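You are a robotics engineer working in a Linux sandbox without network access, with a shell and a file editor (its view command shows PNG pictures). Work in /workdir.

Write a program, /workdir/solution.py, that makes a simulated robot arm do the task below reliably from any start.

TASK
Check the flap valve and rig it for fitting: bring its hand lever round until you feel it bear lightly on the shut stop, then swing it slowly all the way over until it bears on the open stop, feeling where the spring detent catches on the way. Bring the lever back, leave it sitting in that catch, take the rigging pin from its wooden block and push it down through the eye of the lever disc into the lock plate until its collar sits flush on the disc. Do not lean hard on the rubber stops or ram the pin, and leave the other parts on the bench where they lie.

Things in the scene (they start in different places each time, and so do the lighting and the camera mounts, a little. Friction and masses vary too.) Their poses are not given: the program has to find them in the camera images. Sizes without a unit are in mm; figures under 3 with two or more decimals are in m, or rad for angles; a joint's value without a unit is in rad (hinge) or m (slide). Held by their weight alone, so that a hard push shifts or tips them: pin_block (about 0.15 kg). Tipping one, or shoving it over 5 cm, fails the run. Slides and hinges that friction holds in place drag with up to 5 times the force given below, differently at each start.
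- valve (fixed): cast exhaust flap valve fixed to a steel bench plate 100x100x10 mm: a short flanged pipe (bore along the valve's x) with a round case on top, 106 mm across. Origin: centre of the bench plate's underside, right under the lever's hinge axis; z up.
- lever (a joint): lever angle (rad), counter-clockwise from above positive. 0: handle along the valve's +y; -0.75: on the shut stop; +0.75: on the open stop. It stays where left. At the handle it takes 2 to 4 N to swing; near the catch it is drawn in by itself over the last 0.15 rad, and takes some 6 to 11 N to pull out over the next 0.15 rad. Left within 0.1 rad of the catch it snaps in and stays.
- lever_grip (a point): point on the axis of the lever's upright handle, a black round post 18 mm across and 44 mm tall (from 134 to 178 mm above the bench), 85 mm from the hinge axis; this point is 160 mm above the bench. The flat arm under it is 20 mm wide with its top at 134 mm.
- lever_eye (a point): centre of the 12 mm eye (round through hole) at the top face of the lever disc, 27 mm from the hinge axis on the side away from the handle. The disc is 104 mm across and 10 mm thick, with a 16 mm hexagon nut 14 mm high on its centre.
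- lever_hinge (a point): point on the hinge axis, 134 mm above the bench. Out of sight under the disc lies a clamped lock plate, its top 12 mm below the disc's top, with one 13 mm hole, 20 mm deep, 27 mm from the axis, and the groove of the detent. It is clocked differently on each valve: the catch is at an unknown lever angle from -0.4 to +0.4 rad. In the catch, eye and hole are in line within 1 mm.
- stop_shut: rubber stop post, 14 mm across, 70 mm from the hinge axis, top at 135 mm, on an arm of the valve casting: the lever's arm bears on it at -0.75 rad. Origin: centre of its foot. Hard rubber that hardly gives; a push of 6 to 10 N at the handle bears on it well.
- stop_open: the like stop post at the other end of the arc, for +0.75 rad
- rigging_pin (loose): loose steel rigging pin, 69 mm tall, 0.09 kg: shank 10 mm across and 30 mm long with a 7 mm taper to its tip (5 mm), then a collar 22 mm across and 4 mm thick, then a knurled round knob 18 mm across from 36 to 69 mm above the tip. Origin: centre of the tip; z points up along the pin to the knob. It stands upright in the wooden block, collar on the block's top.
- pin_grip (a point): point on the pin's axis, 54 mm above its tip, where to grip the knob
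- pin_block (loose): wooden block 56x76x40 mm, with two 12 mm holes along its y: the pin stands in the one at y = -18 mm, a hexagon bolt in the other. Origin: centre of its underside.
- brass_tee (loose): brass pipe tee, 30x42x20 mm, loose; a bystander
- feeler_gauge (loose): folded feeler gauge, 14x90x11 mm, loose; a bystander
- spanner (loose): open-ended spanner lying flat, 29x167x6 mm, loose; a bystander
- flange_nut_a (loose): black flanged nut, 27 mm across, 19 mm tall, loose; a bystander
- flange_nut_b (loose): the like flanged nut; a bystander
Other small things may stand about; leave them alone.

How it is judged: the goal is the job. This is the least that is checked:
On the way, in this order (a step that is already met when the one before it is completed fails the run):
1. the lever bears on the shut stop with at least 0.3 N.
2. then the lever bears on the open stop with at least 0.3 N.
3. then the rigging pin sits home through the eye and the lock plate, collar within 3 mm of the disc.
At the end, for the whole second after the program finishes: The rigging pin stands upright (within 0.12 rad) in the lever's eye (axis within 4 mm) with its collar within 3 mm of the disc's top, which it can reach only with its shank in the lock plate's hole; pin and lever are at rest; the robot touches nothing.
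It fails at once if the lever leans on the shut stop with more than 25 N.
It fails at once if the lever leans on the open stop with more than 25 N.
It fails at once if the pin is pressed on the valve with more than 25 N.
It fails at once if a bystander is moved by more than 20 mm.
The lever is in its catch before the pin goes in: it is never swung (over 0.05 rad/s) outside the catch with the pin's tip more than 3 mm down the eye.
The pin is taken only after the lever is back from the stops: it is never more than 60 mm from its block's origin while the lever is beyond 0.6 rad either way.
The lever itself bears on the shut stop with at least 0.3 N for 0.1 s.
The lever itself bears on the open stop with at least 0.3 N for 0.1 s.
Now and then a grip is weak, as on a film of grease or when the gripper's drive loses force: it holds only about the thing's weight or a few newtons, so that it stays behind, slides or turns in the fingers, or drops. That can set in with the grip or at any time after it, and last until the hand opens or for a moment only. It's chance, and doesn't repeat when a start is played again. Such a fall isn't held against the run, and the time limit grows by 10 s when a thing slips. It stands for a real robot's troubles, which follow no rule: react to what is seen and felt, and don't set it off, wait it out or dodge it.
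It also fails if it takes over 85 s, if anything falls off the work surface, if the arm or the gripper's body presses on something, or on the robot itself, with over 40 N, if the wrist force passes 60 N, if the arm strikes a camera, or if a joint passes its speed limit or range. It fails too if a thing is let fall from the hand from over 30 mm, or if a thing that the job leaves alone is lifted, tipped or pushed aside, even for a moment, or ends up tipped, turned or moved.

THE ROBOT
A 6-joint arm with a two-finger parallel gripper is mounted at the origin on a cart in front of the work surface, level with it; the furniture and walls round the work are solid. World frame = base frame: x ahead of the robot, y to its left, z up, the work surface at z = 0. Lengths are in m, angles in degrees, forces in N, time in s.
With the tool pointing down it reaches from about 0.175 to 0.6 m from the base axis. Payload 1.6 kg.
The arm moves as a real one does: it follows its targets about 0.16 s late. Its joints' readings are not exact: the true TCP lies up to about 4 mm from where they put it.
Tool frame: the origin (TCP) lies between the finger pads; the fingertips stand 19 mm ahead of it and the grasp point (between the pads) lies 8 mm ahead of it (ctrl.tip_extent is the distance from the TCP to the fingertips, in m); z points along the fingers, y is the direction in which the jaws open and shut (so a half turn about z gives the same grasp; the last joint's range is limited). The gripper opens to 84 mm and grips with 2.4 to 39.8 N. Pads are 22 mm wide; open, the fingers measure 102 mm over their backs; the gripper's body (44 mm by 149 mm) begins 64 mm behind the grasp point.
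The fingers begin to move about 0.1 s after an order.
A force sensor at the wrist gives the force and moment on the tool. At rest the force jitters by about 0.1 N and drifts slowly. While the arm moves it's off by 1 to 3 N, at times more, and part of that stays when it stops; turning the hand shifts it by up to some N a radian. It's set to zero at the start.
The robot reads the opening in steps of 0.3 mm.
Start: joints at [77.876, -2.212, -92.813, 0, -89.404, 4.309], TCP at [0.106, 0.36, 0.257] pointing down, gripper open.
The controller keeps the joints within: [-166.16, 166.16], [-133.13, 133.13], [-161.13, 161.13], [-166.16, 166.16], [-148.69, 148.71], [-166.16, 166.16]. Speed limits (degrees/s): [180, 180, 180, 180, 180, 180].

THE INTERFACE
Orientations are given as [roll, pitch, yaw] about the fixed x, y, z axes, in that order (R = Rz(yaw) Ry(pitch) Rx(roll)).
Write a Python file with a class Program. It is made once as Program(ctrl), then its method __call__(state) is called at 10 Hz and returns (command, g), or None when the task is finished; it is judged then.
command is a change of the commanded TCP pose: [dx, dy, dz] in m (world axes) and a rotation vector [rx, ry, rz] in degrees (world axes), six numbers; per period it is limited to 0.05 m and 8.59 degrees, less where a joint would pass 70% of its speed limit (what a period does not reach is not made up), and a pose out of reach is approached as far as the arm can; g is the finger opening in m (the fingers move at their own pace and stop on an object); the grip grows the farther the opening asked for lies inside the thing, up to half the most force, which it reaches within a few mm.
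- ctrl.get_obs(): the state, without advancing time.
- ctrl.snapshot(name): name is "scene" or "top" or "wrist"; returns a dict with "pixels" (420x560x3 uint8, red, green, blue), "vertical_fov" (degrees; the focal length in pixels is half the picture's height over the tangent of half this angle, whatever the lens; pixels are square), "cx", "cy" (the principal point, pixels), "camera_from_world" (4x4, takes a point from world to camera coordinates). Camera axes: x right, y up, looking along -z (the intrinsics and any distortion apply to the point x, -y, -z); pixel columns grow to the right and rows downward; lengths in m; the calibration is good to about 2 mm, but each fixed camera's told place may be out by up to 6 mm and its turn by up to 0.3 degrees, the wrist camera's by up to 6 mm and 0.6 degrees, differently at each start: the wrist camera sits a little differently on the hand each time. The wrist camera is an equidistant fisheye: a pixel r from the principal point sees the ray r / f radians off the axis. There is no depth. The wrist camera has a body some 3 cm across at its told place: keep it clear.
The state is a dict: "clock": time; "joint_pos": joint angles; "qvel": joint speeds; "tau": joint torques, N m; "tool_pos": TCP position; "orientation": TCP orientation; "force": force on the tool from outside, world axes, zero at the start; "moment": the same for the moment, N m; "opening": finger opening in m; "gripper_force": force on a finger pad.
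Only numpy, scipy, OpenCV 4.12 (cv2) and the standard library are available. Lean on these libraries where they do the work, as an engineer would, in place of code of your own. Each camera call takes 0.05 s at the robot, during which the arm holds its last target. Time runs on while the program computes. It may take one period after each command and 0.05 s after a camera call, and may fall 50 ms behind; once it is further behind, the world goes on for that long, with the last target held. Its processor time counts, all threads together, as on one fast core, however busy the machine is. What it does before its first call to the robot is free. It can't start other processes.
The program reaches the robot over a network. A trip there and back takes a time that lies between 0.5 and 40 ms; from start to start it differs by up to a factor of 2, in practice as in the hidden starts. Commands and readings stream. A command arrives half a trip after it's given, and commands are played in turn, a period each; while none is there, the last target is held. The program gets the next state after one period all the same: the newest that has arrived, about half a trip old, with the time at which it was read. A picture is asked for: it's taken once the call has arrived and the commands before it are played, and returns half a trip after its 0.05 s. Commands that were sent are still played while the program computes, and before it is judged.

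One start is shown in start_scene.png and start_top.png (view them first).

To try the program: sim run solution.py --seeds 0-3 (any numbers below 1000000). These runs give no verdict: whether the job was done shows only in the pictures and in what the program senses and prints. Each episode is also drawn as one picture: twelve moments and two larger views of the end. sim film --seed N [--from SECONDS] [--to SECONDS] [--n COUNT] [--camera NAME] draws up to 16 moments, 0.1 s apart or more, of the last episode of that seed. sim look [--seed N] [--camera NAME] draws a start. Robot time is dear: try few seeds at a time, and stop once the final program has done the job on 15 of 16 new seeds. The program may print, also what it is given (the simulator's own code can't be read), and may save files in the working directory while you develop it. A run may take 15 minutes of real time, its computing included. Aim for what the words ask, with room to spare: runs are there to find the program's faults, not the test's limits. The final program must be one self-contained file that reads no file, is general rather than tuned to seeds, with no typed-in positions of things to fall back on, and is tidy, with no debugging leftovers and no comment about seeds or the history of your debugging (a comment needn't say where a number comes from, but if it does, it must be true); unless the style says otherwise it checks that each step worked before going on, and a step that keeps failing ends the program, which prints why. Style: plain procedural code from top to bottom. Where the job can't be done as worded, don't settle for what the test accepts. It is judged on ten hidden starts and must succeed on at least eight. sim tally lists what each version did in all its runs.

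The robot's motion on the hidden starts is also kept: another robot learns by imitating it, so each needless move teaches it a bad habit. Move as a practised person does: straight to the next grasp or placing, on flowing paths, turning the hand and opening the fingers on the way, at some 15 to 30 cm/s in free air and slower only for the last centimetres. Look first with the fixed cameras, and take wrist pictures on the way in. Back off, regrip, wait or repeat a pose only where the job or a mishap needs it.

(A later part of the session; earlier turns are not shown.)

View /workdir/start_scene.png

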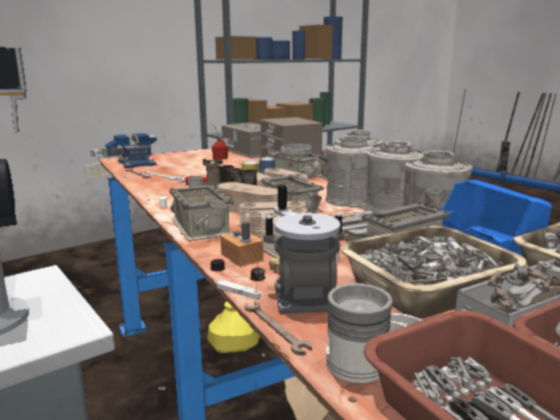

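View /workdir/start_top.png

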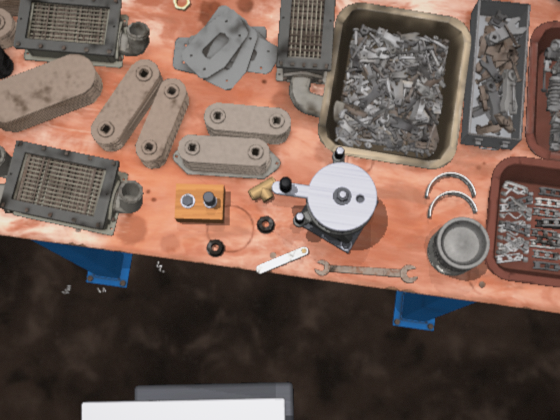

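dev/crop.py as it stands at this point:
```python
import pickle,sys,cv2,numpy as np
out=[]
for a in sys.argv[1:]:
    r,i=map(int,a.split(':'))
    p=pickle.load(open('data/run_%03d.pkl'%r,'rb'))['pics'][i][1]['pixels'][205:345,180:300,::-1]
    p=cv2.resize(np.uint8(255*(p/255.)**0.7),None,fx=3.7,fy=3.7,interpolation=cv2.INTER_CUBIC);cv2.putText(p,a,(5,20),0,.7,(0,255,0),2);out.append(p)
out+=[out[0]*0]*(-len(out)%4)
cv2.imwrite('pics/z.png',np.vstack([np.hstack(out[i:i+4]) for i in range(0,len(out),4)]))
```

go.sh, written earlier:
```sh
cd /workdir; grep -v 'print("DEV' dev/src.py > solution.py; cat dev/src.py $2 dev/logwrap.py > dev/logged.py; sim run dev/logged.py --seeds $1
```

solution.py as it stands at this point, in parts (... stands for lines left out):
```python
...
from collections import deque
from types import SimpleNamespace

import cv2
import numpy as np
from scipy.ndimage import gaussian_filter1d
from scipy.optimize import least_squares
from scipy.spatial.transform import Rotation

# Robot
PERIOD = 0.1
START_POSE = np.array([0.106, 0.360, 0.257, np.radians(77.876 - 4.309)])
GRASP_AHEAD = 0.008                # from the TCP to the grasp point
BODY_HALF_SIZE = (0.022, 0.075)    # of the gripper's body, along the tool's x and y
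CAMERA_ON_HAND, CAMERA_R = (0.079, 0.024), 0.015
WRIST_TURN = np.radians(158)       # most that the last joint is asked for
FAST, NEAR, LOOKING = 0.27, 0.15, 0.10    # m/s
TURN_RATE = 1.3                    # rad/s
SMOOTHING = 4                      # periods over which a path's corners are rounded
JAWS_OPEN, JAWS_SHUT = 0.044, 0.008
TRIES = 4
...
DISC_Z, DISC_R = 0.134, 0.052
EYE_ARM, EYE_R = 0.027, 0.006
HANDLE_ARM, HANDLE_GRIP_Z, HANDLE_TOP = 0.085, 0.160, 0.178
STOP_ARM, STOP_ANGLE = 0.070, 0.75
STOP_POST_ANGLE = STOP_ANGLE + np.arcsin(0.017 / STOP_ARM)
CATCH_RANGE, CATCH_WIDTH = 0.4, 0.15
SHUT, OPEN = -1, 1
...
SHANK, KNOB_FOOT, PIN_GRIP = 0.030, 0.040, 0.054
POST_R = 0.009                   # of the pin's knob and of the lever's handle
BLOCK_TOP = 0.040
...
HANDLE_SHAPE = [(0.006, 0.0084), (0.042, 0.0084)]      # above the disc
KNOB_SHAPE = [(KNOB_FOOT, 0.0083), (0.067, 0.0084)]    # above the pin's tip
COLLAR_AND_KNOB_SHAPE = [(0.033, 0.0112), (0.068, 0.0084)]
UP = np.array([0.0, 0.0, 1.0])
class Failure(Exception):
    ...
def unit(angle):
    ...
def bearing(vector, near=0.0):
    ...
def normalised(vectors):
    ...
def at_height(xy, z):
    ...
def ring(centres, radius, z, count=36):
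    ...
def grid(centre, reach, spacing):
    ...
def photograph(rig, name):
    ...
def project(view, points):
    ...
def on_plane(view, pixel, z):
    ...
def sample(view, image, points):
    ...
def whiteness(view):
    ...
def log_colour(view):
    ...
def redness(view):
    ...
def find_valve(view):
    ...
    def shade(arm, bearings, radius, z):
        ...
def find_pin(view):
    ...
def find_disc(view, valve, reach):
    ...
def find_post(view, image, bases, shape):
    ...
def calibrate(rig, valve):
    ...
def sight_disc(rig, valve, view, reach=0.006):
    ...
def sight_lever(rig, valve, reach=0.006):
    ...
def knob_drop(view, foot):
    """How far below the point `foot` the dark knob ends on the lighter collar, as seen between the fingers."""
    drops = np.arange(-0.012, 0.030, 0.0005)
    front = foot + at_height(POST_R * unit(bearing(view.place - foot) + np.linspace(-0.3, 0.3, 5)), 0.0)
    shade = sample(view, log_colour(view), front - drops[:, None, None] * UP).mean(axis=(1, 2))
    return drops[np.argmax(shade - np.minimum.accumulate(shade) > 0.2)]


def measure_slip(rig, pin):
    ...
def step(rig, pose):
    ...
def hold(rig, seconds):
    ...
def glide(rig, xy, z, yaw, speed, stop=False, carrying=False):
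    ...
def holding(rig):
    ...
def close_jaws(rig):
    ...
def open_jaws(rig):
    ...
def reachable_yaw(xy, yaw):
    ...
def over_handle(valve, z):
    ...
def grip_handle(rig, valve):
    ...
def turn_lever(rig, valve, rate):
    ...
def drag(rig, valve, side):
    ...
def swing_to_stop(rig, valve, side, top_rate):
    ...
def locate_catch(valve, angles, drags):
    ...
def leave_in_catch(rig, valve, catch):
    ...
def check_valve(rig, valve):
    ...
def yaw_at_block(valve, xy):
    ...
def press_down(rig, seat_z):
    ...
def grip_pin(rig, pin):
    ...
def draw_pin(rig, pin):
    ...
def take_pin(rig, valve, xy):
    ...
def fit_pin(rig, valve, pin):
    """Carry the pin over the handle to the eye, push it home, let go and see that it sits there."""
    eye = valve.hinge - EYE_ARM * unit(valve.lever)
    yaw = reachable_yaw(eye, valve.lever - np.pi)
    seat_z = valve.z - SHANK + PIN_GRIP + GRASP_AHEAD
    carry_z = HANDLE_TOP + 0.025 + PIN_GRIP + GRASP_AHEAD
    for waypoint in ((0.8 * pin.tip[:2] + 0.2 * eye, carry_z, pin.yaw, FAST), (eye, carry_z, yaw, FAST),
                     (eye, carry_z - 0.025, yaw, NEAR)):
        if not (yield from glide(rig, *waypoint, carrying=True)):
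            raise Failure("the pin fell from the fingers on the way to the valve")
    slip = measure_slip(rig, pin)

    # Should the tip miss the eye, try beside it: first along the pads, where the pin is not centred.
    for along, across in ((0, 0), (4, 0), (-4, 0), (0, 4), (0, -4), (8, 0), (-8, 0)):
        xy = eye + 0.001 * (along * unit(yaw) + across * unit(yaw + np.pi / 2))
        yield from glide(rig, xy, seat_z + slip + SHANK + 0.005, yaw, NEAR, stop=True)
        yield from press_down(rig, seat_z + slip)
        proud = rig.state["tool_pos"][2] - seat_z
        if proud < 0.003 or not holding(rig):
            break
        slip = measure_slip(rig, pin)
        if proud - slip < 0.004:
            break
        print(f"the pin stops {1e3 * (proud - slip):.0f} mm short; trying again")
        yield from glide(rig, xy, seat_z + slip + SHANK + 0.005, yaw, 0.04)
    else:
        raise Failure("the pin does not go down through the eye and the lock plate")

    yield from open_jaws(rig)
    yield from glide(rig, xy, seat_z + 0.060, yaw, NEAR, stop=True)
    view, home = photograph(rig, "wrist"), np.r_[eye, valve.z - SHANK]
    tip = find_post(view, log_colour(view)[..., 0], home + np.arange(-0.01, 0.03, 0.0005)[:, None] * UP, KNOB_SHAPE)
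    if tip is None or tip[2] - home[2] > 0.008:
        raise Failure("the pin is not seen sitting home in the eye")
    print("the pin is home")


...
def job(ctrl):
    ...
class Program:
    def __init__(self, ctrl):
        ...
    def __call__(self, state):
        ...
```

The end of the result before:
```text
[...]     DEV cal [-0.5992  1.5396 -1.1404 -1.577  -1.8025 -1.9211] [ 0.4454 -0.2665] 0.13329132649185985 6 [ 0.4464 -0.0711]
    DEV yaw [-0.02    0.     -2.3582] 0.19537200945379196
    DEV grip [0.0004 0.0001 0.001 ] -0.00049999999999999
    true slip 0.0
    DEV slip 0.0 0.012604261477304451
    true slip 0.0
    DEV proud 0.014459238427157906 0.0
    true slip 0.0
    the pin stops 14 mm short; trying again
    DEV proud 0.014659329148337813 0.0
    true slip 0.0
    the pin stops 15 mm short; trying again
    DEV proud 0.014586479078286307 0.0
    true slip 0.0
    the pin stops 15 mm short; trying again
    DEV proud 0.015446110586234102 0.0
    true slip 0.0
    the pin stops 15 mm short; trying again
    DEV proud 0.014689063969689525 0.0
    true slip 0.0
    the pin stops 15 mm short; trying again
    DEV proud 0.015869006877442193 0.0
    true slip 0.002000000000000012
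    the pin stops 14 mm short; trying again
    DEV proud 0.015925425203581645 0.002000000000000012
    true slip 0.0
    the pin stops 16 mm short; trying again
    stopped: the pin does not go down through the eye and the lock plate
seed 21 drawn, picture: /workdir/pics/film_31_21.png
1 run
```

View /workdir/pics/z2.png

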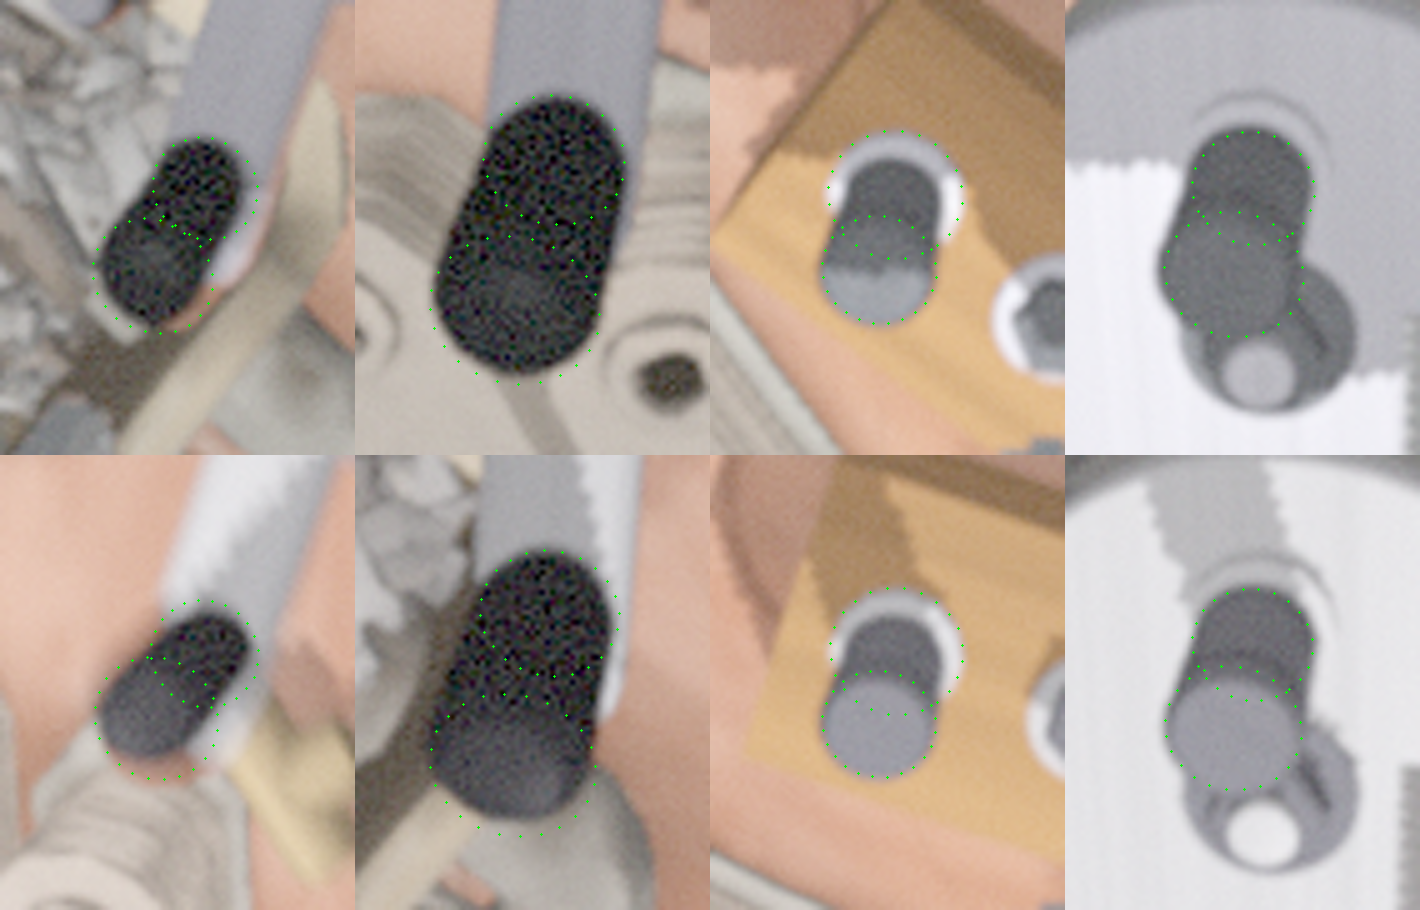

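```bash
cd /workdir; python3 - <<'E'
import pickle
for k in (20,21):
    L=pickle.load(open('data/run_%03d.pkl'%k,'rb'));print(k,[(i,round(L['states'][p[2]-1]['clock'],1)) for i,p in enumerate(L['pics'])])
import numpy as np;np.set_printoptions(precision=4,suppress=True)
for s,c in zip(L['states'],L['cmds']):
    if s['tool_pos'][2]<.11:print(round(s['clock'],2),s['tool_pos'],s['force'].round(1),s['opening'],round(s['gripper_force'],1),c[1])
E
python3 dev/crop.py 21:8 21:9 21:10 21:11 21:12 21:16 20:10 20:11
```

View /workdir/pics/z.png

```text
20 [(0, 0.0), (1, 3.4), (2, 6.1), (3, 8.9), (4, 11.7), (5, 15.0), (6, 17.9), (7, 19.2), (8, 20.4), (9, 21.2), (10, 24.7), (11, 25.9), (12, 26.6), (13, 28.4), (14, 34.3)]
21 [(0, 0.0), (1, 2.7), (2, 4.7), (3, 5.8), (4, 8.3), (5, 14.8), (6, 17.5), (7, 18.6), (8, 19.8), (9, 20.6), (10, 22.1), (11, 24.4), (12, 27.2), (13, 30.0), (14, 33.0), (15, 35.9), (16, 38.5), (17, 41.2)]
19.12 [ 0.4482 -0.0703  0.1089] [-1.5 -0.9  0.3] 0.04389 0.0 0.044
19.22 [ 0.4483 -0.0703  0.0965] [-0.6 -0.4  0.3] 0.04389 0.0 0.044
19.32 [ 0.4478 -0.0702  0.0854] [-1.6 -0.9  0.3] 0.04389 0.0 0.008
19.42 [ 0.4472 -0.0701  0.0778] [-1.  -0.5 -0.5] 0.04389 0.0 0.008
19.52 [ 0.4469 -0.0708  0.0743] [-1.  -0.3 -0.2] 0.039044999999999996 0.0 0.008
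19.62 [ 0.4467 -0.0713  0.0729] [-1.2 -0.8  0. ] 0.02907 0.0 0.008
19.72 [ 0.4466 -0.0718  0.0723] [-1.  -0.5  0.4] 0.01824 0.0 0.008
19.82 [ 0.4466 -0.0719  0.0723] [-1.2 -0.1  1. ] 0.017384999999999998 19.9 0.0184
19.98 [ 0.4466 -0.0722  0.0723] [-1.1 -0.2  1.7] 0.017384999999999998 19.9 0.0184
20.07 [ 0.4464 -0.0725  0.072 ] [-1.2 -0.4 -0.1] 0.01824 0.0 0.0184
20.18 [ 0.446  -0.0726  0.0722] [-1.1 -0.3  0.4] 0.018525 0.1 0.0184
20.27 [ 0.4456 -0.0726  0.0722] [-1.4 -0.6  0.1] 0.018525 0.1 0.0184
20.38 [ 0.4436 -0.0724  0.0726] [-1.3 -0.5 -0.4] 0.018525 0.2 0.0184
20.48 [ 0.4434 -0.0724  0.0771] [-1.1 -0.8 -0.3] 0.018525 0.1 0.008
20.57 [ 0.4447 -0.0724  0.0839] [-1.1 -0.8 -0.6] 0.018525 0.1 0.008
20.74 [ 0.4452 -0.0725  0.0929] [-0.8 -1.1 -1.3] 0.0171 19.9 0.008
20.84 [ 0.4453 -0.0725  0.099 ] [-1.3 -0.5 -1.3] 0.0171 19.9 0.008
20.94 [ 0.4457 -0.0725  0.1083] [-0.7 -1.  -1.4] 0.0171 19.9 0.008
```

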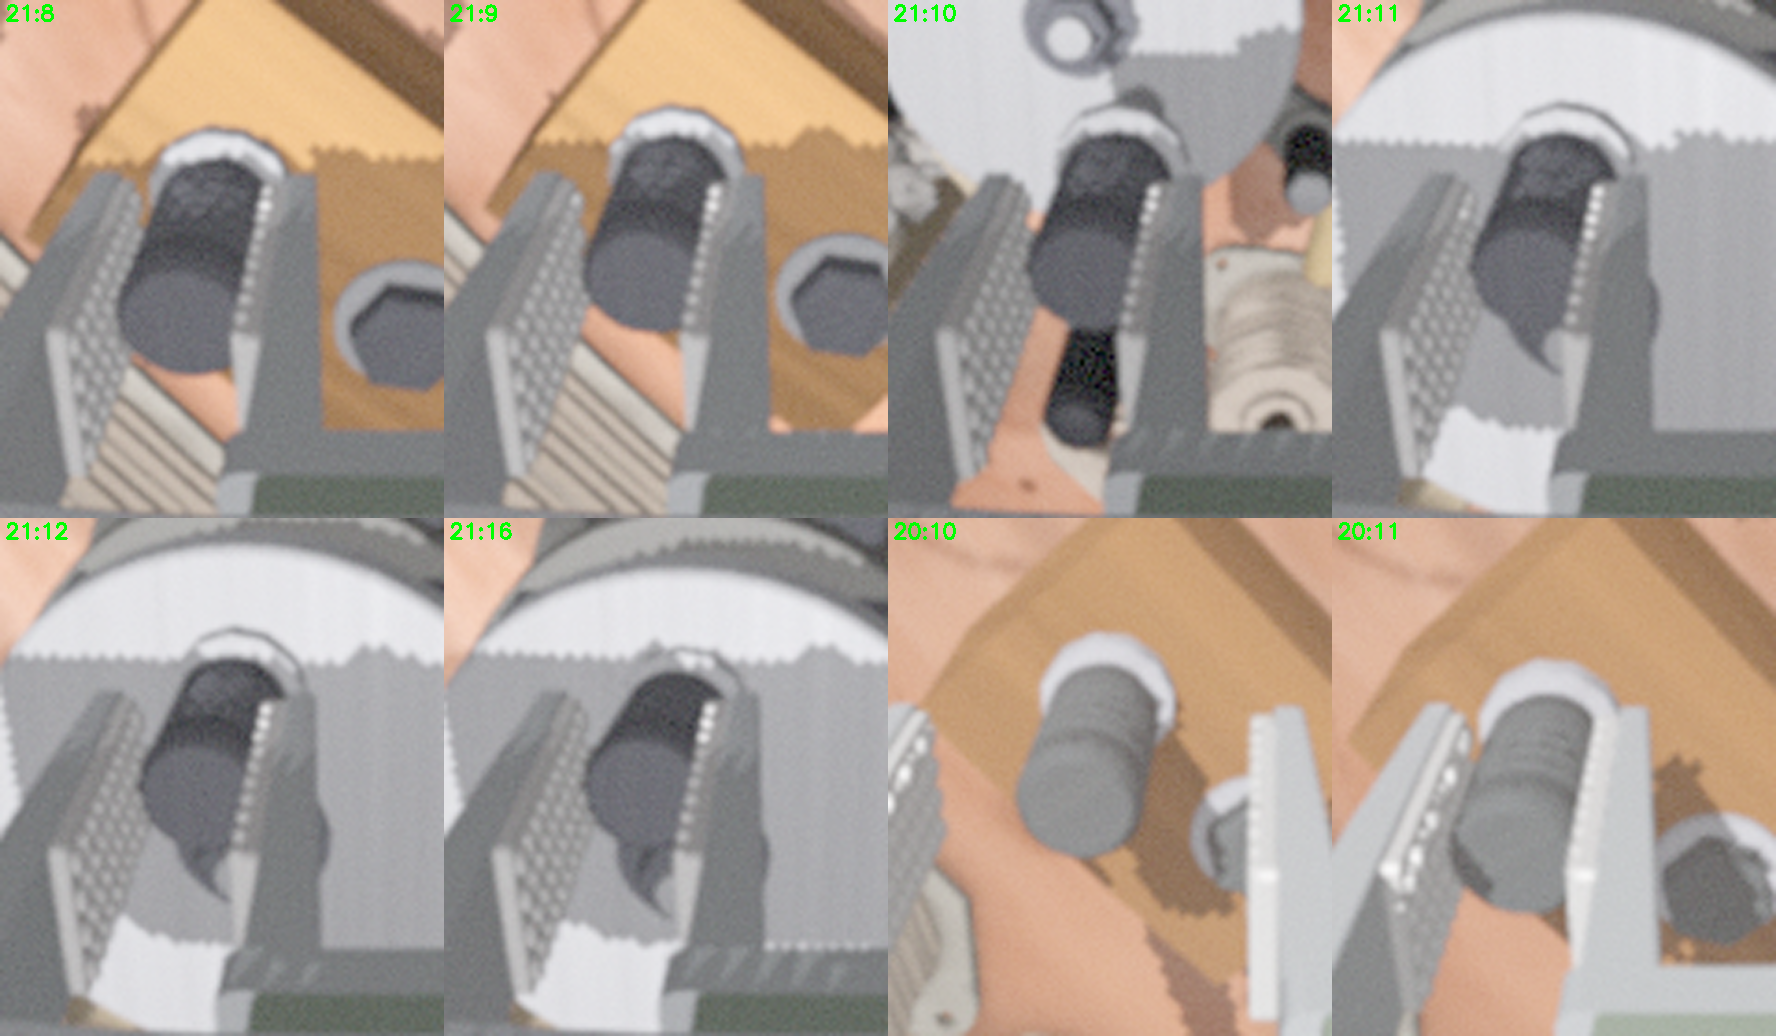

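```bash
cd /workdir; python3 - <<'E'
s=open('dev/src.py').read()
s=s.replace('''    drops = np.arange(-0.012, 0.030, 0.0005)''','''    drops = np.arange(-0.012, 0.032, 0.0005)''')
s=s.replace('''    return drops[np.argmax(shade - np.minimum.accumulate(shade) > 0.2)]''','''    rise = gaussian_filter1d(shade, 3, order=1, mode="nearest")
    edges, _ = find_peaks(rise, height=0.5 * rise.max())
    return drops[edges[0]] if len(edges) else 0.0''')
s=s.replace('from scipy.spatial','from scipy.signal import find_peaks\nfrom scipy.spatial')
open('dev/src.py','w').write(s)
E
cat > dev/t5.py <<'E'
import sys,pickle,numpy as np,types,re
sys.path.insert(0,'dev');import src as S
for k in range(4,22):
    L=pickle.load(open('data/run_%03d.pkl'%k,'rb'))
    T='\n'.join(L['out']);num=lambda t:np.array(t.split(),float)
    m=re.search(r'DEV cal \[(.*?)\] \[.*?\] (\S+)',T);mount=num(m[1])/1e3;z=float(m[2])
    res=[];fc=None;prev=False
    for n,shot,i in L['pics']:
        st=L['states'][i-1]
        if n!='wrist' or st['opening']>.02: prev=False;continue
        v=S.photograph(types.SimpleNamespace(mount=mount,ctrl=types.SimpleNamespace(snapshot=lambda n:shot)),'wrist')
        if st['tool_pos'][2]<.075 and not prev:
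            foot=np.r_[st['tool_pos'][:2],z-.124+.04];d=S.knob_drop(v,foot);fc=(foot-d*S.UP-v.place)@v.axes;res.append('ref%.1f'%(d*1e3))
        elif fc is not None: res.append('%.1f'%(1e3*S.knob_drop(v,v.place+v.axes@fc)))
        prev=True
    print(k,*res)
E
python3 dev/t5.py
```

```text
4 ref-3.5 0.5
5 ref2.0 -0.5
6 ref1.0 0.0
7 ref1.5 0.0
8 ref1.5 0.0
9 ref2.0 0.0
10 ref0.5 0.0
11 ref-0.5 0.0
12 ref0.0 0.5
13 ref-11.0 0.0
14 ref-1.0 0.0
15 ref-0.5 0.5
16 ref3.0 0.0 0.0
17 ref0.5 -0.5 0.0
18 ref2.5 0.0 0.0
19 ref2.0 0.0 0.0
20 ref1.5 11.5 ref1.5 -0.5 0.0
21 ref1.5 9.5 10.0 10.0 8.0 12.0 16.5 11.0 2.5 20.0
```

```bash
cd /workdir; python3 - <<'E'
s=open('dev/src.py').read()
s=s.replace('''        if proud - slip < 0.004:
''','''        if proud - slip < 0.004 + 0.4 * slip:     # a pin that has slid is measured less well
''')
open('dev/src.py','w').write(s)
E
bash dev/go.sh 21 dev/fault2.py | grep -vE "printed|DEV post"; cat solution.py; python3 -m pyflakes solution.py; awk 'length>120' solution.py
```

```text
seed 21: ran (27.25 s)
  peaks (forces smoothed over 0.04 s; joint_speed as a share of its limit): {'wrist_N': 13.05, 'joint_speed': 0.3}
    log 22
    the lever bears on the shut stop with 5.0 N more than its drag
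    the lever bears on the open stop with 6.3 N more than its drag
    DEV travel 1.5024421962707195 -0.011040926612636448
    the detent was felt at +0.11 rad
    the lever sits in its catch at +0.12 rad
    DEV cal [-0.5992  1.5396 -1.1404 -1.577  -1.8025 -1.9211] [ 0.4454 -0.2665] 0.13329132649185985 6 [ 0.4464 -0.0711]
    DEV yaw [-0.02    0.     -2.3582] 0.19537200945379196
    DEV grip [0.0004 0.0001 0.001 ] 0.0005000000000000109
    true slip 0.009500000000000019
    DEV slip 0.0 0.012604261477304451
    true slip 0.01000000000000002
    DEV proud 0.01446203271102603 0.01000000000000002
    true slip 0.01000000000000002
    DEV final 0.0032500000000000168
    the pin is home
seed 21 drawn, picture: /workdir/pics/film_32_21.png
1 run
"""Check the flap valve between its stops, leave the lever in its catch and pin it.

The top camera finds the valve and the pin. Wrist pictures of the disc, taken while the
hand turns with the lever, then calibrate the wrist camera and place the hinge to within
a millimetre or so. The stops, the catch and the pin's seat are found by feel.

The steps are generators that yield one command per period. Lengths are in m, angles in
rad. A hand pose is [x, y, z, yaw], pointing down. A bearing is a direction seen from
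above, counter-clockwise from the world's x; the lever's is that of its handle.
"""
from collections import deque
from types import SimpleNamespace

import cv2
import numpy as np
from scipy.ndimage import gaussian_filter1d
from scipy.optimize import least_squares
from scipy.signal import find_peaks
from scipy.spatial.transform import Rotation

# Robot
PERIOD = 0.1
START_POSE = np.array([0.106, 0.360, 0.257, np.radians(77.876 - 4.309)])
GRASP_AHEAD = 0.008                # from the TCP to the grasp point
BODY_HALF_SIZE = (0.022, 0.075)    # of the gripper's body, along the tool's x and y
CAMERA_ON_HAND, CAMERA_R = (0.079, 0.024), 0.015
WRIST_TURN = np.radians(158)       # most that the last joint is asked for
FAST, NEAR, LOOKING = 0.27, 0.15, 0.10    # m/s
TURN_RATE = 1.3                    # rad/s
SMOOTHING = 4                      # periods over which a path's corners are rounded
JAWS_OPEN, JAWS_SHUT = 0.044, 0.008
TRIES = 4

# Valve
DISC_Z, DISC_R = 0.134, 0.052
EYE_ARM, EYE_R = 0.027, 0.006
HANDLE_ARM, HANDLE_GRIP_Z, HANDLE_TOP = 0.085, 0.160, 0.178
STOP_ARM, STOP_ANGLE = 0.070, 0.75
STOP_POST_ANGLE = STOP_ANGLE + np.arcsin(0.017 / STOP_ARM)
CATCH_RANGE, CATCH_WIDTH = 0.4, 0.15
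SHUT, OPEN = -1, 1

# Pin; heights along it are from its tip
SHANK, KNOB_FOOT, PIN_GRIP = 0.030, 0.040, 0.054
POST_R = 0.009                   # of the pin's knob and of the lever's handle
BLOCK_TOP = 0.040

# Outlines as they look in pictures: (height, radius) of the foot and of the top
HANDLE_SHAPE = [(0.006, 0.0084), (0.042, 0.0084)]      # above the disc
KNOB_SHAPE = [(KNOB_FOOT, 0.0083), (0.067, 0.0084)]    # above the pin's tip
COLLAR_AND_KNOB_SHAPE = [(0.033, 0.0112), (0.068, 0.0084)]
UP = np.array([0.0, 0.0, 1.0])


class Failure(Exception):
    """A step did not work, and trying again will not help."""


# ---------------------------------------------------------------- geometry

def unit(angle):
    return np.stack([np.cos(angle), np.sin(angle)], -1)


def bearing(vector, near=0.0):
    """Bearing of a vector, within half a turn of `near`."""
    return near + (np.arctan2(vector[1], vector[0]) - near + np.pi) % (2 * np.pi) - np.pi


def normalised(vectors):
    return vectors / np.linalg.norm(vectors, axis=-1, keepdims=True)


def at_height(xy, z):
    return np.concatenate([xy, np.full(xy.shape[:-1] + (1,), z)], -1)


def ring(centres, radius, z, count=36):
    """Points on a level circle round each of the centres."""
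    return at_height(centres[..., None, :] + radius * unit(np.arange(count) * 2 * np.pi / count), z)


def grid(centre, reach, spacing):
    offsets = np.arange(-reach, reach + spacing / 2, spacing)
    return centre + np.stack(np.meshgrid(offsets, offsets), -1).reshape(-1, 2)


# ---------------------------------------------------------------- cameras

def photograph(rig, name):
    """A picture with its camera's pose (x right, y down, z ahead), as told and as calibrated."""
    shot = rig.ctrl.snapshot(name)
    told = np.linalg.inv(shot["camera_from_world"]) @ np.diag([1.0, -1.0, -1.0, 1.0])
    correction = np.eye(4)
    if name == "wrist":
        correction[:3, 3] = rig.mount[:3]
        correction[:3, :3] = Rotation.from_rotvec(rig.mount[3:]).as_matrix()
    pose = told @ correction
    return SimpleNamespace(
        rgb=shot["pixels"], told=told, axes=pose[:3, :3], place=pose[:3, 3], fisheye=name == "wrist",
        focal=len(shot["pixels"]) / 2 / np.tan(np.radians(shot["vertical_fov"]) / 2),
        centre=np.array([shot["cx"], shot["cy"]]))


def project(view, points):
    local = (points - view.place) @ view.axes
    off_axis = np.hypot(local[..., 0], local[..., 1]) + 1e-12
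    scale = np.arctan2(off_axis, local[..., 2]) / off_axis if view.fisheye else 1 / local[..., 2]
    return view.centre + view.focal * local[..., :2] * scale[..., None]


def on_plane(view, pixel, z):
    """Where a pixel of a fixed camera meets the level plane at height z."""
    ray = view.axes @ np.append((pixel - view.centre) / view.focal, 1.0)
    return (view.place + ray * (z - view.place[2]) / ray[2])[:2]


def sample(view, image, points):
    """Values of an image at rows of world points."""
    return cv2.remap(image, project(view, points).astype(np.float32), None, cv2.INTER_LINEAR,
                     borderMode=cv2.BORDER_REPLICATE)


def whiteness(view):
    return view.rgb.min(axis=2).astype(np.float32)


def log_colour(view):
    """Differences in this image are contrasts, the same in light and in shadow."""
    return np.log(view.rgb.astype(np.float32) + 10)


def redness(view):
    """High on the wood and the bench, low on steel."""
    logs = log_colour(view)
    return logs[..., 0] - logs[..., 2]


# ---------------------------------------------------------------- top camera

def find_valve(view):
    """Hinge, the lever's bearing and the bearing midway between the stops."""
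    white = whiteness(view)
    distance = np.linalg.norm(at_height(on_plane(view, view.centre, DISC_Z), DISC_Z) - view.place)
    half = int(1.25 * DISC_R * view.focal / distance)
    radii = np.hypot(*np.mgrid[-half:half + 1, -half:half + 1]) * distance / view.focal
    disc = ((radii < DISC_R) & (radii > 0.013)).astype(np.float32)
    _, match, _, corner = cv2.minMaxLoc(cv2.matchTemplate(white, disc, cv2.TM_CCOEFF_NORMED))
    if match < 0.55:
        raise Failure("the top camera does not show the valve's disc")
    hinge = on_plane(view, np.add(corner, half), DISC_Z)

    def shade(arm, bearings, radius, z):
        return sample(view, white, ring(hinge + arm * unit(bearings), radius, z, 12)).mean(axis=1)

    # A bright arm with a black handle on it, and a dark eye opposite.
    bearings = np.arange(-np.pi, np.pi, 0.01)
    score = (shade(0.062, bearings, 0.007, DISC_Z) - shade(-EYE_ARM, bearings, 0.004, DISC_Z)
             - shade(HANDLE_ARM, bearings, 0.006, HANDLE_TOP - 0.005))
    lever = bearings[np.argmax(gaussian_filter1d(score, 3, mode="wrap"))]

    # Each stop is a bright bolt head on a black post.
    middles = lever + np.arange(-STOP_ANGLE, STOP_ANGLE, 0.005)
    score = sum(shade(STOP_ARM, middles + side * STOP_POST_ANGLE, 0.003, DISC_Z + 0.005)
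                - shade(STOP_ARM, middles + side * STOP_POST_ANGLE, 0.008, DISC_Z - 0.004)
                for side in (SHUT, OPEN))
    return SimpleNamespace(hinge=hinge, z=DISC_Z, lever=lever, middle=middles[np.argmax(score)],
                           sightings=[], sighted_at=[])


def find_pin(view):
    """The pin is the one of the two grey things on the wooden block that has no bright washer."""
    logs = cv2.GaussianBlur(log_colour(view), (3, 3), 0)
    red, yellow = logs[..., 0] - logs[..., 1], logs[..., 1] - logs[..., 2]
    warm = (red > 0.2) & (view.rgb[..., 0] > 70)
    wood = np.uint8(warm & (yellow > np.median(yellow[warm]) + 0.13))     # yellower than the bench
    outlines, _ = cv2.findContours(wood, cv2.RETR_EXTERNAL, cv2.CHAIN_APPROX_SIMPLE)
    if not outlines:
        raise Failure("the top camera does not show the wooden block")
    block = cv2.fillConvexPoly(np.zeros_like(wood), cv2.convexHull(max(outlines, key=cv2.contourArea)), 1)
    grey = cv2.morphologyEx(block & (red + yellow < 0.35), cv2.MORPH_OPEN, np.ones((5, 5)))
    count, _, stats, centroids = cv2.connectedComponentsWithStats(grey)
    if count < 3:
        raise Failure("the top camera does not show the pin and the bolt in the block")
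    spots = centroids[1 + np.argsort(stats[1:, cv2.CC_STAT_AREA])[-2:]]
    feet = np.array([on_plane(view, spot, BLOCK_TOP) for spot in spots])
    washer = np.percentile(sample(view, whiteness(view), ring(feet, 0.010, BLOCK_TOP)), 25, axis=1)
    return on_plane(view, spots[np.argmin(washer)], BLOCK_TOP + 0.015)


# ---------------------------------------------------------------- wrist camera

def find_disc(view, valve, reach):
    """The disc's centre in space, from its outline and its known size, or None."""
    logs, colour = log_colour(view), view.rgb.astype(np.float32)
    centres = grid(valve.hinge, reach, 0.002)
    inside, outside = (sample(view, logs, ring(centres, DISC_R + s, valve.z)) for s in (-0.003, 0.003))
    contrast = np.minimum(np.linalg.norm(inside - outside, axis=-1), 0.35).mean(axis=1)
    circle = np.append(centres[np.argmax(contrast)], DISC_R)
    spokes = unit(np.linspace(0, 2 * np.pi, 90, endpoint=False))
    for band in (0.004, 0.002):
        radii = circle[2] + np.linspace(-band, band, 41)
        profiles = sample(view, colour, at_height(circle[:2] + spokes[:, None] * radii[:, None], valve.z))
        slopes = gaussian_filter1d(profiles, 0.0005 / (radii[1] - radii[0]), axis=1, order=1, mode="nearest")
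        edge = circle[:2] + spokes * radii[np.linalg.norm(slopes, axis=-1).argmax(axis=1), None]
        fit = least_squares(lambda c: 1e3 * (np.linalg.norm(edge - c[:2], axis=1) - c[2]), circle,
                            loss="cauchy", f_scale=0.3, x_scale=1e-3, max_nfev=20)
        circle = fit.x
    if np.mean(np.abs(fit.fun) < 0.5) < 0.5 or abs(circle[2] - DISC_R) > 0.004:
        return None
    return view.place + (at_height(circle[:2], valve.z) - view.place) * DISC_R / circle[2]


def find_post(view, image, bases, shape):
    """Of the candidate bases of an upright round thing that is dark in the image, the best, or None.

    The shape holds (height over the base, radius) of the foot and of the top of its outline.
    """
    away = bearing(bases.mean(axis=0) - view.place)
    arc = np.linspace(-1.45, 1.45, 15)
    normals = at_height(unit(away + np.r_[arc + np.pi, arc]), 0.0)
    heights, radii = np.repeat(shape, len(arc), axis=0).T[..., None]
    inside, outside = (sample(view, image, bases[:, None] + heights * UP + normals * (radii + s))
                       for s in (-0.0008, 0.0008))
    score = np.clip(outside - inside, -0.1, 0.4).mean(axis=1)
    best = bases[np.argmax(score)]
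    if score.max() < 0.15:
        return None
    return bases[(score > 0.95 * score.max()) & (np.linalg.norm(bases - best, axis=1) < 0.003)].mean(axis=0)


def calibrate(rig, valve):
    """Fit the wrist camera's mounting error and the disc's centre to all sightings of the disc."""
    weights = 1 / np.array([0.003] * 3 + [0.006] * 3 + [1.0, 1.0, 0.002])
    rows, values = [np.diag(weights)], [weights * np.r_[np.zeros(6), valve.hinge, DISC_Z]]
    for told, centre in valve.sightings:
        axes = told[:3, :3]
        rows.append(np.c_[axes, axes @ np.cross(np.eye(3), centre).T, -np.eye(3)] / 0.0005)
        values.append(-(told[:3, 3] + axes @ centre) / 0.0005)
    best = np.linalg.lstsq(np.vstack(rows), np.concatenate(values), rcond=None)[0]
    rig.mount, valve.hinge, valve.z = best[:6], best[6:8], best[8]


def sight_disc(rig, valve, view, reach=0.006):
    """Refine the hinge and the calibration with a wrist picture; return the disc's centre in it, or None."""
    centre = find_disc(view, valve, reach)
    if centre is not None:
        valve.sightings.append((view.told, (centre - view.place) @ view.axes))
        calibrate(rig, valve)
    valve.sighted_at.append(valve.lever)
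    return centre


def sight_lever(rig, valve, reach=0.006):
    """Refine the hinge and read the lever's bearing from its handle; True if a picture shows both."""
    view = photograph(rig, "wrist")
    centre = sight_disc(rig, valve, view, reach)
    if centre is None:
        return False
    arms = at_height(HANDLE_ARM * unit(valve.lever + np.arange(-0.4, 0.4, 0.004)), 0.0)
    handle = find_post(view, log_colour(view)[..., 0], centre + arms, HANDLE_SHAPE)
    if handle is not None:
        valve.lever = bearing(handle - centre, valve.lever)
    return handle is not None


def knob_drop(view, foot):
    """How far below the point `foot` the dark knob ends on the lighter collar, as seen between the fingers."""
    drops = np.arange(-0.012, 0.032, 0.0005)
    front = foot + at_height(POST_R * unit(bearing(view.place - foot) + np.linspace(-0.3, 0.3, 5)), 0.0)
    shade = sample(view, log_colour(view), front - drops[:, None, None] * UP).mean(axis=(1, 2))
    rise = gaussian_filter1d(shade, 3, order=1, mode="nearest")
    edges, _ = find_peaks(rise, height=0.5 * rise.max())
    return drops[edges[0]] if len(edges) else 0.0


def measure_slip(rig, pin):
    """How far the pin has slid down in the fingers since it was gripped."""
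    view = photograph(rig, "wrist")
    return max(knob_drop(view, view.place + view.axes @ pin.foot_in_camera), 0.0)


# ---------------------------------------------------------------- motion

def step(rig, pose):
    change = pose - rig.pose
    rig.pose, rig.trail = pose, None
    rig.state = yield np.r_[change[:3], 0.0, 0.0, np.degrees(change[3])], rig.jaws


def hold(rig, seconds):
    for _ in range(round(seconds / PERIOD)):
        yield from step(rig, rig.pose)


def glide(rig, xy, z, yaw, speed, stop=False, carrying=False):
    """Go to or through a waypoint; a running mean rounds the corners and eases starts and stops.

    When carrying, break off and return False if the fingers lose what they hold.
    """
    trail = rig.trail or deque([rig.pose] * SMOOTHING, maxlen=SMOOTHING)
    start = trail[-1]
    leg = np.r_[xy, z, yaw] - start
    count = max(1, round(max(np.linalg.norm(leg[:3]) / speed, abs(leg[3]) / TURN_RATE) / PERIOD))
    for i in range(1, count + (SMOOTHING if stop else 1)):
        trail.append(start + leg * min(i / count, 1.0))
        yield from step(rig, np.mean(trail, axis=0))
        if carrying and not holding(rig):
            return False
    rig.trail = trail
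    return True


def holding(rig):
    return abs(rig.state["opening"] - 2 * POST_R) < 0.004


def close_jaws(rig):
    """Close on the handle or the knob; True if it is between the pads."""
    rig.jaws = JAWS_SHUT
    for _ in range(12):
        before = rig.state["opening"]
        yield from step(rig, rig.pose)
        if holding(rig) and (rig.state["gripper_force"] > 10 or abs(rig.state["opening"] - before) < 0.0005):
            return True
    return False


def open_jaws(rig):
    """Let go, easing the command back to where the hand is so that it does not spring away."""
    rig.jaws = JAWS_OPEN
    yield from step(rig, np.r_[rig.state["tool_pos"], rig.pose[3]])
    for _ in range(10):
        if rig.state["opening"] > 2 * POST_R + 0.008:
            return
        yield from step(rig, rig.pose)
    raise Failure("the fingers do not open")


def reachable_yaw(xy, yaw):
    """The nearest yaw that the last joint allows at this place."""
    return np.clip(yaw, bearing(xy) - WRIST_TURN, bearing(xy) + WRIST_TURN)


# ---------------------------------------------------------------- lever

def over_handle(valve, z):
    """Waypoint with the jaws across the lever's arm and the wrist camera above the hinge.

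    The hand is set askew if the last joint would otherwise run out near the shut stop.
    """
    far = valve.middle - STOP_ANGLE - 0.25
    skew = reachable_yaw(valve.hinge + HANDLE_ARM * unit(far), far - np.pi) - (far - np.pi)
    return valve.hinge + HANDLE_ARM * unit(valve.lever), z + valve.z - DISC_Z, valve.lever - np.pi + skew


def grip_handle(rig, valve):
    """Come down on the handle from above it, with a wrist picture on the way."""
    for _ in range(TRIES):
        yield from glide(rig, *over_handle(valve, HANDLE_TOP + 0.047), LOOKING)
        if sight_lever(rig, valve, reach=0.022):
            yield from glide(rig, *over_handle(valve, HANDLE_TOP + 0.027), LOOKING)
            yield from glide(rig, *over_handle(valve, HANDLE_GRIP_Z + GRASP_AHEAD), NEAR, stop=True)
            if (yield from close_jaws(rig)):
                return
            yield from open_jaws(rig)
        yield from glide(rig, *over_handle(valve, HANDLE_TOP + 0.065), NEAR)
    raise Failure("could not get hold of the lever's handle")


def turn_lever(rig, valve, rate):
    """Turn the hand about the hinge for one period, first gripping again if the handle has slipped."""
    if not holding(rig):
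        rig.regrips += 1
        if rig.regrips > TRIES:
            raise Failure("the handle keeps slipping from the fingers")
        print("the handle slipped; gripping it again")
        yield from open_jaws(rig)
        yield from glide(rig, rig.pose[:2], HANDLE_TOP + 0.065, rig.pose[3], NEAR)
        yield from grip_handle(rig, valve)
    arm = rig.pose[:2] - valve.hinge
    xy = valve.hinge + np.linalg.norm(arm) * unit(bearing(arm) + rate * PERIOD)
    yield from step(rig, np.r_[xy, rig.pose[2], rig.pose[3] + rate * PERIOD])
    valve.lever = bearing(rig.state["tool_pos"][:2] - valve.hinge, valve.lever)


def drag(rig, valve, side):
    """Force with which the handle resists being swung towards that side."""
    return -side * rig.state["force"][:2] @ unit(valve.lever + np.pi / 2)


def swing_to_stop(rig, valve, side, top_rate):
    """Swing until the lever bears on a stop; return the hand's (x, y, drag) along the way.

    The force reading shifts as the hand turns, so the push on the stop is taken as the rise
    over the drag of the last stretch of free swinging.
    """
    name = "open" if side == OPEN else "shut"
    felt, rate = [], 0.0
    recent = deque([valve.lever] * 3, maxlen=3)
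    free_drag = deque([drag(rig, valve, side) + 4.0], maxlen=6)
    deadline = rig.state["clock"] + 25
    while True:
        to_go = STOP_ANGLE - side * (valve.lever - valve.middle)
        rate = min(rate + 0.15, top_rate, max(2 * to_go, 0.09))
        yield from turn_lever(rig, valve, side * rate)
        recent.append(valve.lever)
        felt.append([*rig.state["tool_pos"][:2], drag(rig, valve, side)])
        push = drag(rig, valve, side) - np.median(free_drag)
        if side * (recent[-1] - recent[0]) > rate * PERIOD:
            free_drag.append(drag(rig, valve, side))
        elif len(free_drag) > 3 and to_go < 0.1 and push > 3.5:
            break
        if push > (12 if to_go < 0.2 else 22) or to_go < -0.15 or rig.state["clock"] > deadline:
            raise Failure(f"the lever does not swing freely up to the {name} stop")
        if to_go > 0.15 and np.abs(np.subtract(valve.sighted_at, valve.lever)).min() > 0.2 * len(valve.sighted_at):
            sight_disc(rig, valve, photograph(rig, "wrist"), reach=0.008)
    sight_disc(rig, valve, photograph(rig, "wrist"))
    yield from hold(rig, 0.1)
    push = drag(rig, valve, side) - np.median(free_drag)
    print(f"the lever bears on the {name} stop with {push:.1f} N more than its drag")
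    return np.array(felt)


def locate_catch(valve, angles, drags):
    """Bearing at which the drag of the opening swing steps up into the hump of pulling out."""
    free = np.abs(angles - valve.middle) < STOP_ANGLE - 0.06
    angles, drags = angles[free], drags[free]
    fits = []
    for catch in valve.middle + np.arange(-CATCH_RANGE - 0.04, CATCH_RANGE + 0.04, 0.005):
        past = (angles - catch + 0.015) / CATCH_WIDTH
        detent = np.sin(np.pi * np.clip(past / 1.25, 0, 1)) + 0.4 * np.tanh(6 * past)
        terms = np.c_[detent, angles - catch, np.ones_like(angles)]
        factors = np.linalg.lstsq(terms, drags, rcond=None)[0]
        if factors[0] > 1.5:
            fits.append((np.std(terms @ factors - drags), catch))
    if not fits:
        raise Failure("no detent was felt between the stops")
    catch = min(fits)[1]
    print(f"the detent was felt at {catch - valve.middle:+.2f} rad")
    return catch


def leave_in_catch(rig, valve, catch):
    """Swing to the catch, let go, and see on the way up that the lever has stayed there."""
    for _ in range(TRIES):
        side, rate = np.sign(catch - valve.lever), 0.0
        while side * (catch - valve.lever) > 0.025:
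            to_command = side * (catch - bearing(rig.pose[:2] - valve.hinge, catch))
            if to_command < -0.3:
                raise Failure("the lever does not swing back to the catch")
            rate = min(rate + 0.2, 0.55, max(4 * to_command, 0.08))
            yield from turn_lever(rig, valve, side * rate)
        yield from open_jaws(rig)
        yield from glide(rig, rig.pose[:2], HANDLE_TOP + 0.045, rig.pose[3], NEAR)
        if sight_lever(rig, valve) and abs(valve.lever - catch) < 0.08:
            print(f"the lever sits in its catch at {valve.lever - valve.middle:+.2f} rad")
            return
        yield from grip_handle(rig, valve)
    raise Failure("the lever does not stay in its catch")


def check_valve(rig, valve):
    """Feel both stops and the detent, and leave the lever in it."""
    yield from glide(rig, *over_handle(valve, HANDLE_TOP + 0.065), FAST)
    yield from grip_handle(rig, valve)
    yield from swing_to_stop(rig, valve, SHUT, 0.45)
    felt = yield from swing_to_stop(rig, valve, OPEN, 0.3)
    angles = bearing((felt[:, :2] - valve.hinge).T, valve.middle)
    if abs(angles[-1] - angles[0] - 2 * STOP_ANGLE) > 0.12:
        raise Failure(f"the lever travels {angles[-1] - angles[0]:.2f} rad from stop to stop")
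    valve.middle = (angles[0] + angles[-1]) / 2
    yield from leave_in_catch(rig, valve, locate_catch(valve, angles, felt[:, 2]))


# ---------------------------------------------------------------- pin

def yaw_at_block(valve, xy):
    """The yaw nearest the lever's at which the hand and its camera are clear of the lever and stops."""
    posts = valve.hinge + np.vstack([STOP_ARM * unit(valve.middle + np.array([SHUT, OPEN]) * STOP_POST_ANGLE),
                                     np.outer([DISC_R, HANDLE_ARM, HANDLE_ARM + 0.01], unit(valve.lever))])
    options = []
    for yaw in reachable_yaw(xy, valve.lever - np.pi + np.arange(-1.0, 1.0, 0.05)):
        local = (posts - xy) @ np.c_[unit(yaw), unit(yaw - np.pi / 2)]
        from_body = np.linalg.norm(np.maximum(np.abs(local) - BODY_HALF_SIZE, 0), axis=1)
        from_camera = np.linalg.norm(local - CAMERA_ON_HAND, axis=1) - CAMERA_R
        room = min(from_body.min(), from_camera.min()) - POST_R
        options.append((-min(room, 0.02), abs(yaw - (valve.lever - np.pi)), yaw))
    return min(options)[2]


def press_down(rig, seat_z):
    """Lower the pin until it meets something, slowest near where it should seat."""
    rest = rig.state["force"][2]
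    while rig.pose[2] > seat_z - 0.015 and holding(rig):
        speed = 0.018 if rig.pose[2] > seat_z + 0.002 else 0.008
        yield from step(rig, rig.pose - [0, 0, speed * PERIOD, 0])
        if rig.state["force"][2] - rest > 4:
            yield from hold(rig, 0.2)
            if rig.state["tool_pos"][2] - rig.pose[2] > 0.001:
                return


def grip_pin(rig, pin):
    """Come down on the pin in its block, with a wrist picture on the way; True if it is in the fingers."""
    grip_z = pin.tip[2] + PIN_GRIP + GRASP_AHEAD
    yield from glide(rig, pin.tip[:2], grip_z + 0.055, pin.yaw, 0.2)
    yield from glide(rig, pin.tip[:2], grip_z + 0.045, pin.yaw, LOOKING)
    view = photograph(rig, "wrist")
    for reach, spacing in ((0.014, 0.001), (0.002, 0.00025)):
        places = at_height(grid(pin.tip[:2], reach, spacing), pin.tip[2])
        pin.tip = find_post(view, redness(view), places, COLLAR_AND_KNOB_SHAPE)
        if pin.tip is None:
            raise Failure("the pin does not stand in its block")
    yield from glide(rig, pin.tip[:2], grip_z + 0.032, pin.yaw, NEAR)
    yield from glide(rig, pin.tip[:2], grip_z, pin.yaw, NEAR, stop=True)
    if not (yield from close_jaws(rig)):
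        return False
    view, foot = photograph(rig, "wrist"), pin.tip + KNOB_FOOT * UP
    pin.foot_in_camera = (foot - knob_drop(view, foot) * UP - view.place) @ view.axes
    return True


def draw_pin(rig, pin):
    """Draw the pin, gently at first so as not to drag the block; set it back if it slides in the fingers."""
    xy, grip_z = rig.pose[:2], rig.pose[2]
    yield from glide(rig, xy, grip_z + 0.009, pin.yaw, 0.03)
    yield from glide(rig, xy, grip_z + 0.033, pin.yaw, 0.06)
    slip = measure_slip(rig, pin)
    if slip > 0.0025:
        yield from press_down(rig, grip_z + slip)
        return False
    return (yield from glide(rig, xy, grip_z + 0.063, pin.yaw, NEAR, carrying=True))


def take_pin(rig, valve, xy):
    pin = SimpleNamespace(tip=np.r_[xy, BLOCK_TOP - SHANK + valve.z - DISC_Z], yaw=yaw_at_block(valve, xy),
                          foot_in_camera=None)
    yield from glide(rig, xy, HANDLE_TOP + 0.02, pin.yaw, FAST)
    for _ in range(TRIES):
        if (yield from grip_pin(rig, pin)) and (yield from draw_pin(rig, pin)):
            return pin
        print("the pin slipped; gripping it again")
        yield from open_jaws(rig)
    raise Failure("the pin keeps slipping from the fingers")


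def fit_pin(rig, valve, pin):
    """Carry the pin over the handle to the eye, push it home, let go and see that it sits there."""
    eye = valve.hinge - EYE_ARM * unit(valve.lever)
    yaw = reachable_yaw(eye, valve.lever - np.pi)
    seat_z = valve.z - SHANK + PIN_GRIP + GRASP_AHEAD
    carry_z = HANDLE_TOP + 0.025 + PIN_GRIP + GRASP_AHEAD
    for waypoint in ((0.8 * pin.tip[:2] + 0.2 * eye, carry_z, pin.yaw, FAST), (eye, carry_z, yaw, FAST),
                     (eye, carry_z - 0.025, yaw, NEAR)):
        if not (yield from glide(rig, *waypoint, carrying=True)):
            raise Failure("the pin fell from the fingers on the way to the valve")
    slip = measure_slip(rig, pin)

    # Should the tip miss the eye, try beside it: first along the pads, where the pin is not centred.
    for along, across in ((0, 0), (4, 0), (-4, 0), (0, 4), (0, -4), (8, 0), (-8, 0)):
        xy = eye + 0.001 * (along * unit(yaw) + across * unit(yaw + np.pi / 2))
        yield from glide(rig, xy, seat_z + slip + SHANK + 0.005, yaw, NEAR, stop=True)
        yield from press_down(rig, seat_z + slip)
        proud = rig.state["tool_pos"][2] - seat_z
        if proud < 0.003 or not holding(rig):
            break
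        slip = measure_slip(rig, pin)
        if proud - slip < 0.004 + 0.4 * slip:     # a pin that has slid is measured less well
            break
        print(f"the pin stops {1e3 * (proud - slip):.0f} mm short; trying again")
        yield from glide(rig, xy, seat_z + slip + SHANK + 0.005, yaw, 0.04)
    else:
        raise Failure("the pin does not go down through the eye and the lock plate")

    yield from open_jaws(rig)
    yield from glide(rig, xy, seat_z + 0.060, yaw, NEAR, stop=True)
    view, home = photograph(rig, "wrist"), np.r_[eye, valve.z - SHANK]
    tip = find_post(view, log_colour(view)[..., 0], home + np.arange(-0.01, 0.03, 0.0005)[:, None] * UP, KNOB_SHAPE)
    if tip is None or tip[2] - home[2] > 0.008:
        raise Failure("the pin is not seen sitting home in the eye")
    print("the pin is home")


# ---------------------------------------------------------------- the job

def job(ctrl):
    rig = SimpleNamespace(ctrl=ctrl, state=ctrl.get_obs(), pose=START_POSE, jaws=JAWS_OPEN,
                          trail=None, mount=np.zeros(6), regrips=0)
    view = photograph(rig, "top")
    valve = find_valve(view)
    pin_from_hinge = find_pin(view) - valve.hinge
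    yield from check_valve(rig, valve)
    pin = yield from take_pin(rig, valve, valve.hinge + pin_from_hinge)
    yield from fit_pin(rig, valve, pin)


class Program:
    def __init__(self, ctrl):
        self.steps = job(ctrl)
        self.started = False

    def __call__(self, state):
        try:
            command = self.steps.send(state if self.started else None)
        except StopIteration:
            return None
        except Failure as reason:
            print(f"stopped: {reason}")
            return None
        self.started = True
        return command
```

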